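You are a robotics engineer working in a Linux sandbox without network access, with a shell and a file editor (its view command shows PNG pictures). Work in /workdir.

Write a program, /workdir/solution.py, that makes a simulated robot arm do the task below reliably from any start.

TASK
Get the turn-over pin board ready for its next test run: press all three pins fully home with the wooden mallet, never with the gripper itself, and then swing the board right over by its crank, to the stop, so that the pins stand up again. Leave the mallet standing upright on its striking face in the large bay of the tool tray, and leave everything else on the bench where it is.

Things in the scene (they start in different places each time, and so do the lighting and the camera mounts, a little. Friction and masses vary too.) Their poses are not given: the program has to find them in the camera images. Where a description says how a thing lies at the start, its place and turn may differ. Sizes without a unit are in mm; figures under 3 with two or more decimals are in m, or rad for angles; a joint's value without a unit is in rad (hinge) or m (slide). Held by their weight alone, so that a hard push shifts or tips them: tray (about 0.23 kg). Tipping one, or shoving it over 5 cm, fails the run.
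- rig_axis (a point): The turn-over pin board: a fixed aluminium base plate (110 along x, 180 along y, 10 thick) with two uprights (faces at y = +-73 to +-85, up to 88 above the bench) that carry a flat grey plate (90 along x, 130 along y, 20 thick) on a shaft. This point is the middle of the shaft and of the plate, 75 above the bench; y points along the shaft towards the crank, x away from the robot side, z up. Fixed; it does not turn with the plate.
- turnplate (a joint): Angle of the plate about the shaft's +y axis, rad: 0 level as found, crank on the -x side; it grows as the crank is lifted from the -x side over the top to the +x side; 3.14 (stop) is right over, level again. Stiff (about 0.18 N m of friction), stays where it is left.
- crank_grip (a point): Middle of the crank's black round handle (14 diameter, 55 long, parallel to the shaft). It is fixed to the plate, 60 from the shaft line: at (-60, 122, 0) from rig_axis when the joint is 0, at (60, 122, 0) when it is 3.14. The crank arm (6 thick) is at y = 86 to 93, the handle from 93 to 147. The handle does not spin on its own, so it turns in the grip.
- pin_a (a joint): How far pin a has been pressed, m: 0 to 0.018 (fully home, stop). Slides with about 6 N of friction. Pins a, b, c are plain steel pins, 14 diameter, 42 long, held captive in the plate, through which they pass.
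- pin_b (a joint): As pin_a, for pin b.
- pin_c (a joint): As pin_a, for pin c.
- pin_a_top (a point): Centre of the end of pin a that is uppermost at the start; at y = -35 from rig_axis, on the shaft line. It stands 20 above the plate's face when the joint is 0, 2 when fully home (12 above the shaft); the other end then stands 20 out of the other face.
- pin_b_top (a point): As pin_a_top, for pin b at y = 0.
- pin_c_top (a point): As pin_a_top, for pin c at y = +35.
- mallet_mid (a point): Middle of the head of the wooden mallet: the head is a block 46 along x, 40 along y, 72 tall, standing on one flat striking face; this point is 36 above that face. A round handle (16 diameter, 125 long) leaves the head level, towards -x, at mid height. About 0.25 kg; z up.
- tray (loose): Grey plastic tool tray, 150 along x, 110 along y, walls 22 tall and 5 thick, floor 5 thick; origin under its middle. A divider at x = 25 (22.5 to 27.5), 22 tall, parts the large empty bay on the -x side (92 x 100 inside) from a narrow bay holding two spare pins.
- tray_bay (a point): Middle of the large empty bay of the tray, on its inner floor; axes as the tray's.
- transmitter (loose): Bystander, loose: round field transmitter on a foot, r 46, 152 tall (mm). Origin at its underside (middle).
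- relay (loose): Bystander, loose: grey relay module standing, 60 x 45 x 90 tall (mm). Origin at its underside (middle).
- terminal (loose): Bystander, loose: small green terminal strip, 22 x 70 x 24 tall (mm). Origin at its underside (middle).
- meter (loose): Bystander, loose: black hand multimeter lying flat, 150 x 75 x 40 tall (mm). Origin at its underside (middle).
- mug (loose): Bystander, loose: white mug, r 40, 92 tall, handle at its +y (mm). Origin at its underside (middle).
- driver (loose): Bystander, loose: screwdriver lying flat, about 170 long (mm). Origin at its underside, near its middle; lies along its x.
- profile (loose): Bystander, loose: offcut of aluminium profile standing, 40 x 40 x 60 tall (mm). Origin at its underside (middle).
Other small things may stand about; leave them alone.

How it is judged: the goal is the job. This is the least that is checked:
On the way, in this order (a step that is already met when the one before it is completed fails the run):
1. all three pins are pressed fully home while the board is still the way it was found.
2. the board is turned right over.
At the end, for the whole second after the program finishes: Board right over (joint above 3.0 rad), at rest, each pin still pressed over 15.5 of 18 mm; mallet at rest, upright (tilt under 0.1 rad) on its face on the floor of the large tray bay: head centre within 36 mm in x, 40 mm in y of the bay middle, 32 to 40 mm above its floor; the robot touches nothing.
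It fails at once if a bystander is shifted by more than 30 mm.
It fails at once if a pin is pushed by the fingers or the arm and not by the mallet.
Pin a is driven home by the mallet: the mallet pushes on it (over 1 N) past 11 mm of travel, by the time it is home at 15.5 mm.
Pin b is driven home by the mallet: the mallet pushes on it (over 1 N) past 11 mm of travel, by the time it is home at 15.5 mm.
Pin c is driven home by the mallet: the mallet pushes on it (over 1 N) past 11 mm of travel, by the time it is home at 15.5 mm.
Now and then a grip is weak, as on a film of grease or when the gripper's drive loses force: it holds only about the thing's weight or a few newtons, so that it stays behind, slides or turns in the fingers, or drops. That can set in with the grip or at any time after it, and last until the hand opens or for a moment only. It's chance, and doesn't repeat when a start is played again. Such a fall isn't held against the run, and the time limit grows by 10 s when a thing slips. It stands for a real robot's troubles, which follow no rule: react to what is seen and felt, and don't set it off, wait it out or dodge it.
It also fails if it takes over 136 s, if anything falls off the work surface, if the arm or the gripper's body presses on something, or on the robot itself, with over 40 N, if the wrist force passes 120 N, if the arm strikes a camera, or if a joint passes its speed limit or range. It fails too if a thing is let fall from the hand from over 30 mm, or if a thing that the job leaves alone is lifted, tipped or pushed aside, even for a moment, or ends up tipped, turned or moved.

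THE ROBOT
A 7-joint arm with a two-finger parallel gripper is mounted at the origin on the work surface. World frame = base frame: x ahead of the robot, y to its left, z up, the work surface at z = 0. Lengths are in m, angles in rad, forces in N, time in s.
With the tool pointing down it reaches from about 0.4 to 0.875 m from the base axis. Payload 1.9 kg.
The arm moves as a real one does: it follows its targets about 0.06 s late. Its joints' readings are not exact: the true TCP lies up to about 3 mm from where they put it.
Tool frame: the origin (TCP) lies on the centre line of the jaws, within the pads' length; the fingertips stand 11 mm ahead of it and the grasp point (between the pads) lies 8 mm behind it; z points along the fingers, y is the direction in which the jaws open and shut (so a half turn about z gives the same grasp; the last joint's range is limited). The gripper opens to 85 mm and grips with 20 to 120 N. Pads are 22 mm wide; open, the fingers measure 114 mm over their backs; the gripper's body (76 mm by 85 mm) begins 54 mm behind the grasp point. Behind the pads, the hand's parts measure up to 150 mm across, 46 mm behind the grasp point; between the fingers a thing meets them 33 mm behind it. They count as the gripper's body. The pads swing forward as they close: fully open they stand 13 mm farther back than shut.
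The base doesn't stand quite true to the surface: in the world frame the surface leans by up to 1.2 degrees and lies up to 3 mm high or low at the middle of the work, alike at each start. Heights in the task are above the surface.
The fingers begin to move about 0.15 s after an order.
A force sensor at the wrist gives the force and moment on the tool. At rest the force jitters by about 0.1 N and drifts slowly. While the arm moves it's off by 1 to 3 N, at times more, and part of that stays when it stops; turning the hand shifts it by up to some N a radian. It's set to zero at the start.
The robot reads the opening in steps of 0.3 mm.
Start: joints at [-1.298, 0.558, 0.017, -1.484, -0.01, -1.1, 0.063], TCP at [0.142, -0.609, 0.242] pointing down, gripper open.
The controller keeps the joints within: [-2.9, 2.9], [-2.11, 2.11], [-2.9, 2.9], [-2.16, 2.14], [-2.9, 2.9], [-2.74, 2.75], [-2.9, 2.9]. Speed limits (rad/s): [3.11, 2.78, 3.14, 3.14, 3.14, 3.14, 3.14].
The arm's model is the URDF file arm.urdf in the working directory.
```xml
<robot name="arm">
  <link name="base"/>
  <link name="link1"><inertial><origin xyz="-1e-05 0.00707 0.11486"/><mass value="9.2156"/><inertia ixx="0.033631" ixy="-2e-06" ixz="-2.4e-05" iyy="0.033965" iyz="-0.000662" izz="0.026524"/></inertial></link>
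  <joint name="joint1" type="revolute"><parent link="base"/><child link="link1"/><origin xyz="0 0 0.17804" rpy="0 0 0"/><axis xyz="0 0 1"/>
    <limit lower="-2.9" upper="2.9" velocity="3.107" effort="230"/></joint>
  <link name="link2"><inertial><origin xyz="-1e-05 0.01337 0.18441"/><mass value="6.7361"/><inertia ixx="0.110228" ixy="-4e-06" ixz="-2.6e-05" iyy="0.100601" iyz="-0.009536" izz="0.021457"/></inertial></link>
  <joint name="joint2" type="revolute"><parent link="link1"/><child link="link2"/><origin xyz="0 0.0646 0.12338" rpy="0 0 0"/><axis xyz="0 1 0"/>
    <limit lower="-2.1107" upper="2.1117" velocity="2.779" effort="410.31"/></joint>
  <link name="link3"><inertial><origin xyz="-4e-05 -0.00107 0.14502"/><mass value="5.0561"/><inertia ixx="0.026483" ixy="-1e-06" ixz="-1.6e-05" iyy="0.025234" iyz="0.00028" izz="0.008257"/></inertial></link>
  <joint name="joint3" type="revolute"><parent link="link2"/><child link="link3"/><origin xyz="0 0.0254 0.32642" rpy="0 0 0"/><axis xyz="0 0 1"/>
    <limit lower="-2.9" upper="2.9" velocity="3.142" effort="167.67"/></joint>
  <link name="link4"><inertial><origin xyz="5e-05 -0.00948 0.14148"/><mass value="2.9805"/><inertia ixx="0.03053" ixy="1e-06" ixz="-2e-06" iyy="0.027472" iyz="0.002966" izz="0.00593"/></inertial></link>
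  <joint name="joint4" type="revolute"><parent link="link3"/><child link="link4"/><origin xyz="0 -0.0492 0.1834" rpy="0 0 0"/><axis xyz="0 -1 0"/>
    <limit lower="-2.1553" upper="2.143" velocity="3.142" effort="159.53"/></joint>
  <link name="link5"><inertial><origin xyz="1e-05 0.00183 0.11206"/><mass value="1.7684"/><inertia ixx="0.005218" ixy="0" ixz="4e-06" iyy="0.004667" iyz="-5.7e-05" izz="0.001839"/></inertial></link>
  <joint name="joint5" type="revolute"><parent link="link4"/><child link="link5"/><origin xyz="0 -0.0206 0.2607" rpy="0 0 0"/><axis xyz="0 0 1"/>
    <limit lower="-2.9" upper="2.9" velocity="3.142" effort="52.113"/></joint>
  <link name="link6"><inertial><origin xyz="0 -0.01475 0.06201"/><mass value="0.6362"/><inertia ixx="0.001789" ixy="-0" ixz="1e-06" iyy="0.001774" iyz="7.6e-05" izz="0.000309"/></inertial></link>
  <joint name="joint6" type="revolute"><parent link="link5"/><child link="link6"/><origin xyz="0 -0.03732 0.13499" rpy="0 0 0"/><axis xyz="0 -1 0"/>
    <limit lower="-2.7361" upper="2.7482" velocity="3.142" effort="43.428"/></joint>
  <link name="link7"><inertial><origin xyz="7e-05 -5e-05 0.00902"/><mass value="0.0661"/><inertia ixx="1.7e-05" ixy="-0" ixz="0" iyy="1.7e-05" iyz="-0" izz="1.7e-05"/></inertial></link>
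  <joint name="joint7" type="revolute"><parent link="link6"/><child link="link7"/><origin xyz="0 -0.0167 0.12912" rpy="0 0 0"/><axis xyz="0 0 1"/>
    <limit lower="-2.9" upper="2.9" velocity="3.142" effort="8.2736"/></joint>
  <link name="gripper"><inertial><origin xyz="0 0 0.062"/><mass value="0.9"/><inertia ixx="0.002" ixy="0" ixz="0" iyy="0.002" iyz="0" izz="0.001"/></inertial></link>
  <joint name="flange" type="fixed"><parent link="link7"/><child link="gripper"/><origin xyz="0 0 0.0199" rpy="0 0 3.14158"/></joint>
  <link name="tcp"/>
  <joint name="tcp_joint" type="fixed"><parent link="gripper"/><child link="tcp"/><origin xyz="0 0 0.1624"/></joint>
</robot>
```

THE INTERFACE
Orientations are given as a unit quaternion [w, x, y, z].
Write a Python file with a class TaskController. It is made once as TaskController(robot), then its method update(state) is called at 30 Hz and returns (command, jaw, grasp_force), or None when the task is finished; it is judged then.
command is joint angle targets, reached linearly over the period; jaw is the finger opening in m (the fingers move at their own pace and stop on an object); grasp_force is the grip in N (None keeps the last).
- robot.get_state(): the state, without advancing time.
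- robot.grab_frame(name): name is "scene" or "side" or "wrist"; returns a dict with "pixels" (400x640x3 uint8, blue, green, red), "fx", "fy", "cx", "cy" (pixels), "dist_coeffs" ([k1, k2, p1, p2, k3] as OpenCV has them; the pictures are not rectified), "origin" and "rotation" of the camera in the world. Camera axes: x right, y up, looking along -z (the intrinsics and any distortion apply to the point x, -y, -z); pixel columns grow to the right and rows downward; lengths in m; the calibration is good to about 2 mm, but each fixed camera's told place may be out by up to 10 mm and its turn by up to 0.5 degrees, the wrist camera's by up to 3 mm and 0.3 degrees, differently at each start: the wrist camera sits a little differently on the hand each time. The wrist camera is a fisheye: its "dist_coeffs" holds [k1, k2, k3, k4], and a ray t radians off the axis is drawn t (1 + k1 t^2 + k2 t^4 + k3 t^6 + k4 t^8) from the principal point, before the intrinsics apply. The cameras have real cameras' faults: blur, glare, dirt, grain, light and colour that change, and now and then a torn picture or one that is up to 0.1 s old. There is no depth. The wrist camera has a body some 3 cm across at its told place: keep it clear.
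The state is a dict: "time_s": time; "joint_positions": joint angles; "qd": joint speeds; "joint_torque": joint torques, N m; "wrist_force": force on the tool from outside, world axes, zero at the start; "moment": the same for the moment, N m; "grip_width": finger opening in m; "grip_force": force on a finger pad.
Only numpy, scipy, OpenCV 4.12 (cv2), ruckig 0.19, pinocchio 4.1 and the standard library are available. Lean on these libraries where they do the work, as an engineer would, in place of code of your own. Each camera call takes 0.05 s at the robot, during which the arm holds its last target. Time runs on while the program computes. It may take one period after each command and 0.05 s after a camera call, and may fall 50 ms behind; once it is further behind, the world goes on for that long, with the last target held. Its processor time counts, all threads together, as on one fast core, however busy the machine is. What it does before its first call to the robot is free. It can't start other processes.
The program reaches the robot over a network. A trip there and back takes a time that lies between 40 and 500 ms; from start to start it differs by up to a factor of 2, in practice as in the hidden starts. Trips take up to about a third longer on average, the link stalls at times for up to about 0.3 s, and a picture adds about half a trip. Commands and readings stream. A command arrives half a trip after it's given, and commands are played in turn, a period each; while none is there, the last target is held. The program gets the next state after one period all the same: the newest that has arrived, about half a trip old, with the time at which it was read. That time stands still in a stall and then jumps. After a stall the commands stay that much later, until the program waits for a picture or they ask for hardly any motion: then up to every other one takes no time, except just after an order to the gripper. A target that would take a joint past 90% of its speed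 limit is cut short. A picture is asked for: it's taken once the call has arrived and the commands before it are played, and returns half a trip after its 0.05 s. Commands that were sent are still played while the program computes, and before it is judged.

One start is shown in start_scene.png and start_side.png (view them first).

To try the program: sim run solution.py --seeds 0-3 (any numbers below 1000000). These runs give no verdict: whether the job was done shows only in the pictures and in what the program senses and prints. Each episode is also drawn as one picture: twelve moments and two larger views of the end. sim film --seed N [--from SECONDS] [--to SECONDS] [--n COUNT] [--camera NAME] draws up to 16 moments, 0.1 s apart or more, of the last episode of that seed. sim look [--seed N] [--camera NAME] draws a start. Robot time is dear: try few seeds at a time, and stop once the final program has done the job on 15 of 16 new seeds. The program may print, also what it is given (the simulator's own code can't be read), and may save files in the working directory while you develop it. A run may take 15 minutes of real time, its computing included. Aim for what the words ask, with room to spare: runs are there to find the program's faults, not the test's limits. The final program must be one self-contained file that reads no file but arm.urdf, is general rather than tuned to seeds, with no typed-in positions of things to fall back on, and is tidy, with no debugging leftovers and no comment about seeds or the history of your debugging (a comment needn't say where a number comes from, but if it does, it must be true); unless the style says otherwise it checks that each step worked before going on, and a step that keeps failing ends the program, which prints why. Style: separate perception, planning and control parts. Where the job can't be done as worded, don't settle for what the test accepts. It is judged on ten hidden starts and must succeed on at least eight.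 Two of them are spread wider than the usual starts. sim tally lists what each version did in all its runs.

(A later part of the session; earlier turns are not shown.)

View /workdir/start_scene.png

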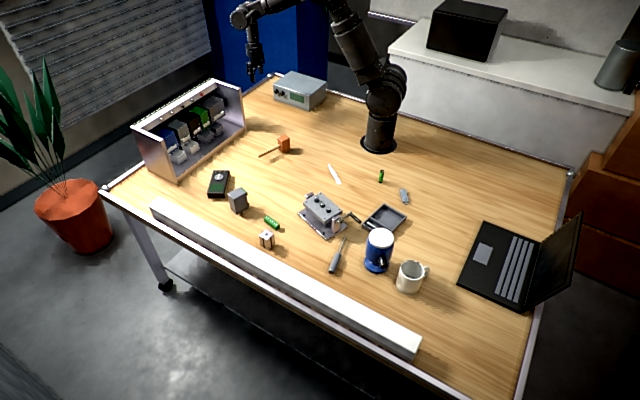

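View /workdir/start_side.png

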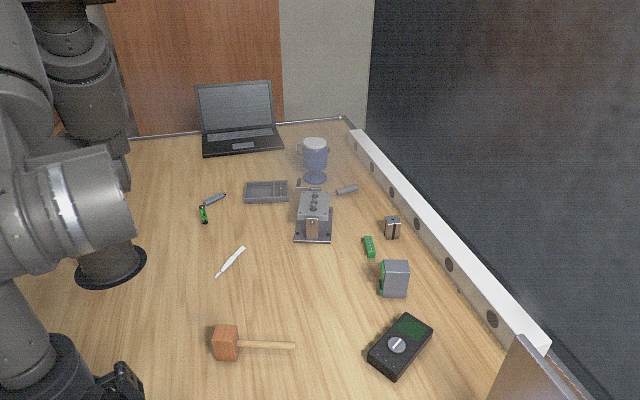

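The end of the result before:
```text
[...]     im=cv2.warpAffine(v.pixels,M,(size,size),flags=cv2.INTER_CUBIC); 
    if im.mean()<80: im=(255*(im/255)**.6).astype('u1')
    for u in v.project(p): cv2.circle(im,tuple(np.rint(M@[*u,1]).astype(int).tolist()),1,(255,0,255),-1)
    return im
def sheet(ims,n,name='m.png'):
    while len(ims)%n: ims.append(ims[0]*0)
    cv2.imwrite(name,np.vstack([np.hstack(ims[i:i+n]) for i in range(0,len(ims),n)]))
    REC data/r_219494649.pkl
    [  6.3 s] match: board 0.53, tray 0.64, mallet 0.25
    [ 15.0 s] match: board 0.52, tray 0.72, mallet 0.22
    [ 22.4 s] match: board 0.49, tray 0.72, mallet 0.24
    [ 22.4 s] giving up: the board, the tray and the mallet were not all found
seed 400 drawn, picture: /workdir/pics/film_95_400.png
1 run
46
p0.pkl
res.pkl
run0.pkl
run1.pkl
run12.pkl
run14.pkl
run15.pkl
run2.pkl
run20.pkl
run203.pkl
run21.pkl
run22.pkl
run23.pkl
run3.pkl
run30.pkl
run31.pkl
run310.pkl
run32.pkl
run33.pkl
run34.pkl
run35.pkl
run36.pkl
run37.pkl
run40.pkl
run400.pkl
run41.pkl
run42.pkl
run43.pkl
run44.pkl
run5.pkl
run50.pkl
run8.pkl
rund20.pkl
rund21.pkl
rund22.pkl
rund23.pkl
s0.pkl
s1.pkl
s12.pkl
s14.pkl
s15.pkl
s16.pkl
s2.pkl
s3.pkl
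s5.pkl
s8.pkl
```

```bash
cd /workdir && cat > t14.py <<'E'
exec(open('an.py').read())
fr,log=load(400); V=[View(f) for f in fr]
for n in (3,7,10):
    print(n,[(np.round(xy,3).tolist(),round(fit_mallet(V[:n],np.r_[xy,.036])[1],2)) for xy in red_spots(V[:n],10)])
plan=PlanView(V[:3],.05); red=plan.layers[...,RED]
ims=[]
for v in V[1:4]: ims+= [v.pixels, cv2.cvtColor((v.red*255).astype('u1'),8), cv2.cvtColor(np.clip(128+v.redness*1000,0,255).astype('u1'),8)]
sheet(ims,3)
E
python3 t14.py
```

View /workdir/m.png

```text
3 [([0.657, 0.165], 0.25), ([0.705, -0.033], 0.2), ([0.681, 0.468], 0.15), ([0.708, 0.099], 0.14), ([0.801, 0.216], 0.17), ([0.216, 0.657], 0.17), ([0.768, 0.228], 0.15), ([0.687, 0.504], 0.13), ([0.708, 0.003], 0.18), ([0.801, 0.18], 0.2)]
7 [([0.702, 0.294], 0.16), ([0.708, 0.33], 0.17), ([0.705, -0.033], 0.22), ([0.666, 0.633], 0.12), ([0.678, 0.6], 0.12), ([0.693, -0.177], 0.23), ([0.696, -0.123], 0.13), ([0.756, -0.522], 0.14), ([0.708, 0.003], 0.18), ([0.699, 0.258], 0.13)]
10 [([0.702, 0.294], 0.16), ([0.708, 0.33], 0.17), ([0.705, -0.033], 0.24), ([0.666, 0.633], 0.12), ([0.678, 0.6], 0.12), ([0.756, -0.522], 0.14), ([0.693, -0.177], 0.23), ([0.696, -0.123], 0.13), ([0.699, 0.258], 0.13), ([0.678, 0.555], 0.17)]
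```

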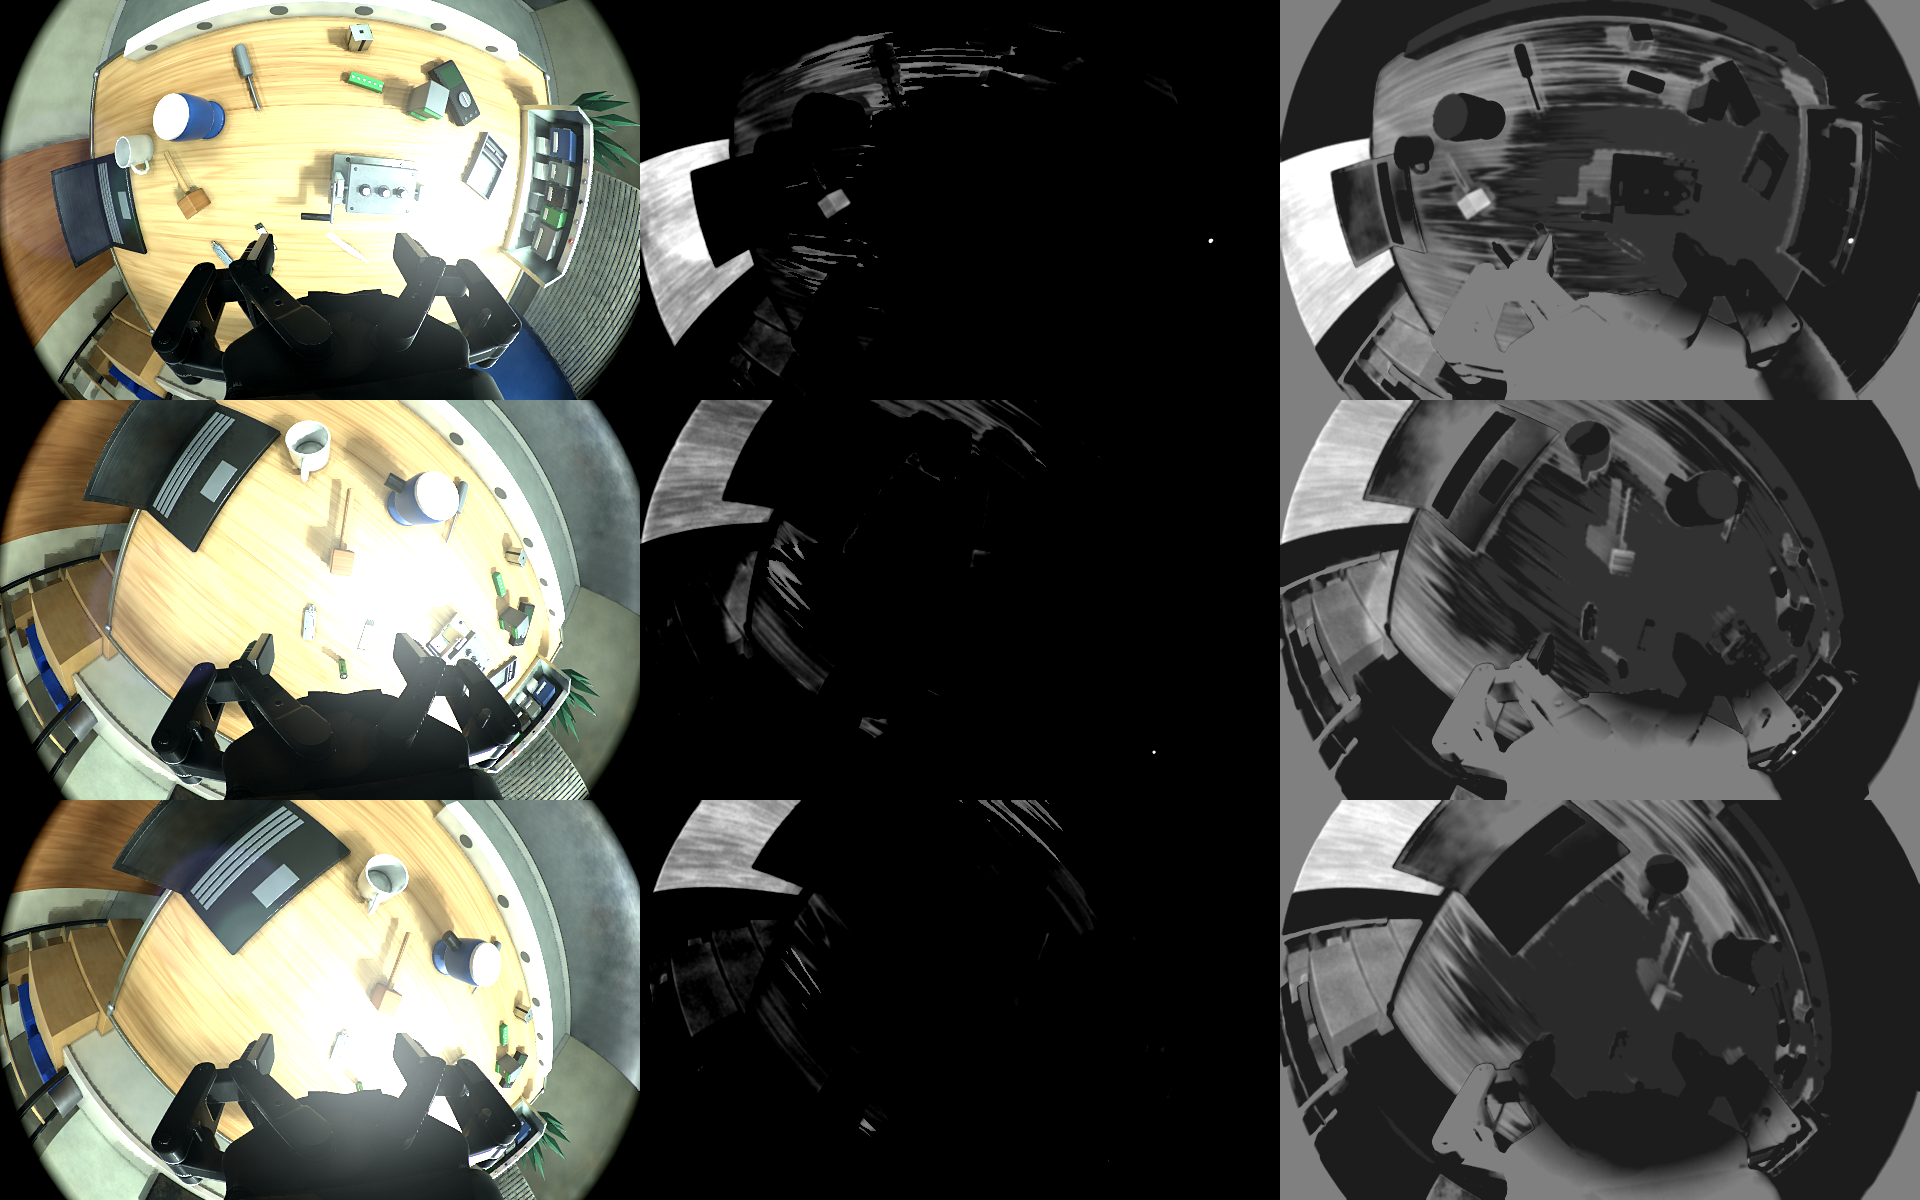

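```bash
cd /workdir && python3 - <<'E'
import cv2,numpy as np,glob
for k,ss in enumerate((range(401,409),range(409,416))):
    t=[]
    for s in ss:
        im=cv2.imread(glob.glob(f'pics/film_*_{s}.png')[0])[675:]
        c=np.hstack([im[0:340,60:460],im[110:450,660:1200]]); cv2.putText(c,str(s),(5,25),0,0.9,(0,255,255),2); t.append(c)
    t+=[t[0]*0]*(8-len(t))
    cv2.imwrite(f'end{k}.png',np.vstack([np.hstack(t[i:i+2]) for i in range(0,8,2)]))
E
sim tally | tail -4; grep -nE "seed|pickle|imwrite|relax" solution.py; awk 'length>120' solution.py | wc -l
```

View /workdir/end0.png

View /workdir/end1.png

```text
version 20, solution.py: 16 runs, on seeds 300-315; peak wrist force 75 N, highest fall 0 mm, largest shift of a thing to be left alone 0 mm
version 21, run.py: 3 runs, on seeds 15,203,310; peak wrist force 30 N, highest fall 0 mm, largest shift of a thing to be left alone 0 mm
version 22, solution.py as it stands: 16 runs, on seeds 400-415; peak wrist force 36 N, highest fall 0 mm, largest shift of a thing to be left alone 0 mm
version 23, run.py: 1 runs, on seeds 400; peak wrist force 2 N, highest fall 0 mm, largest shift of a thing to be left alone 0 mm
0
```

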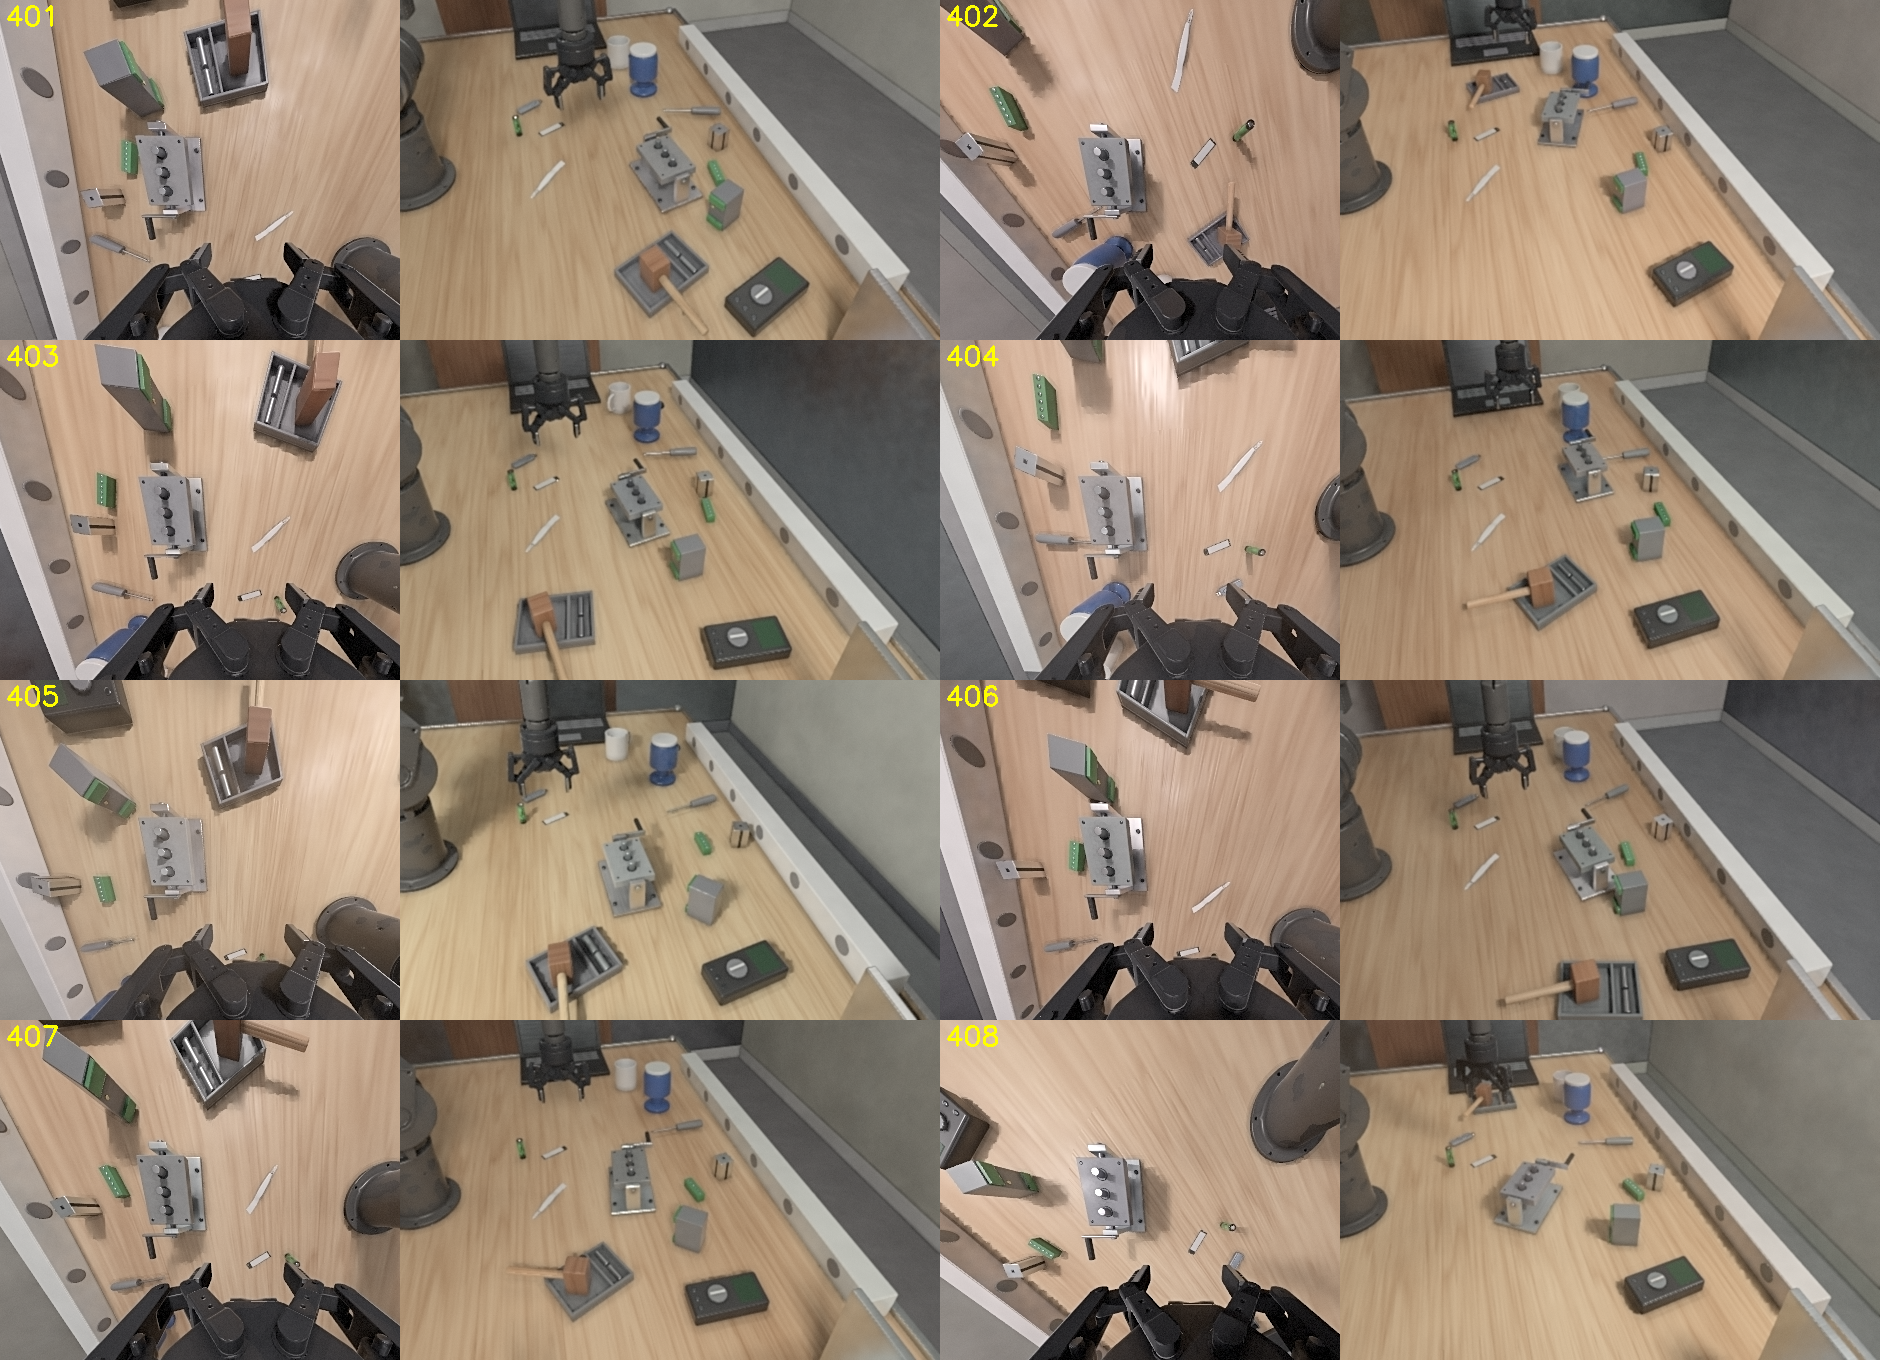

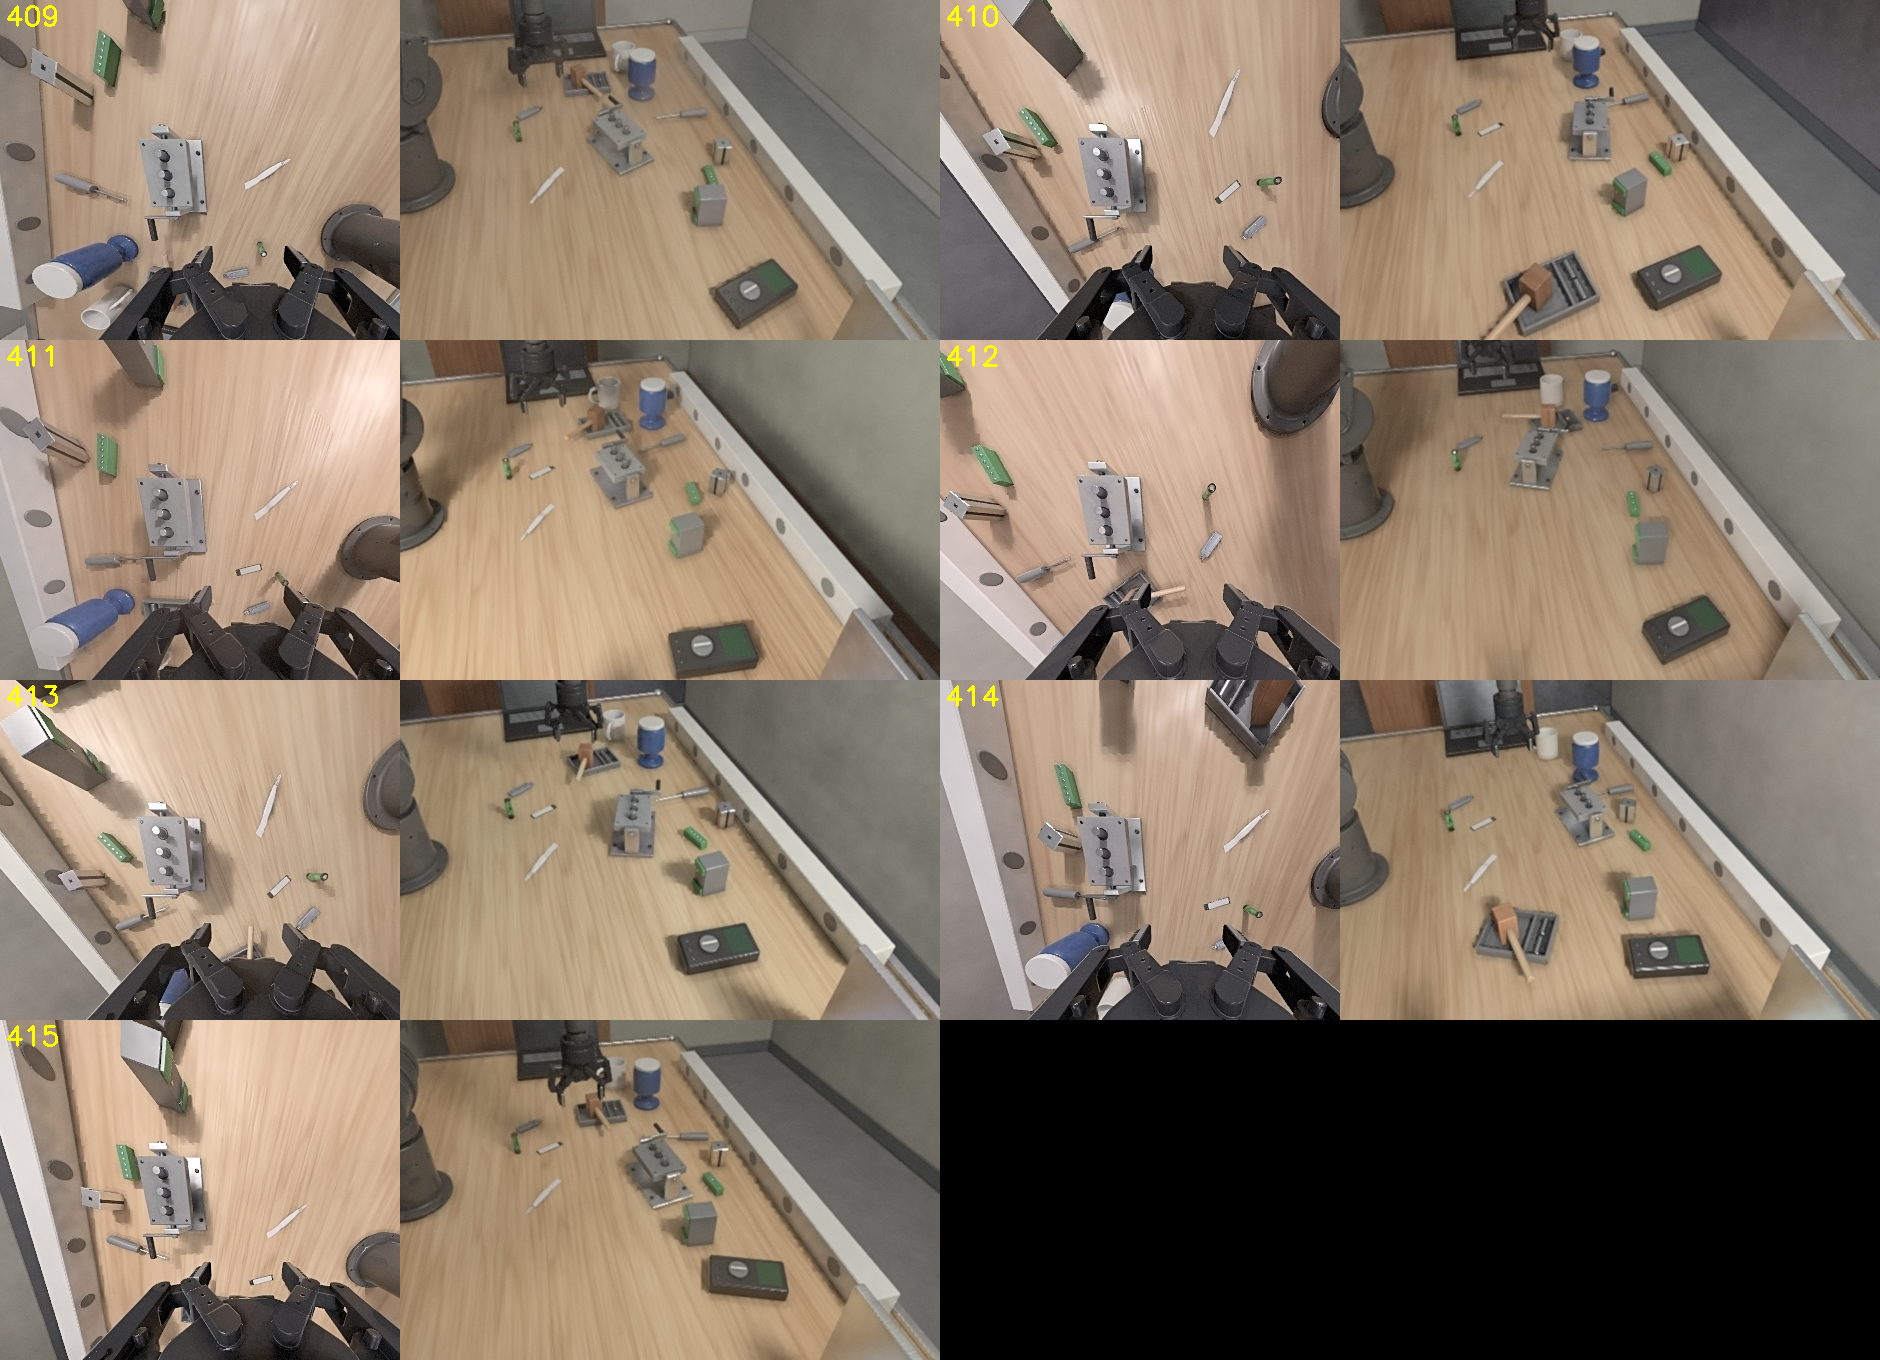

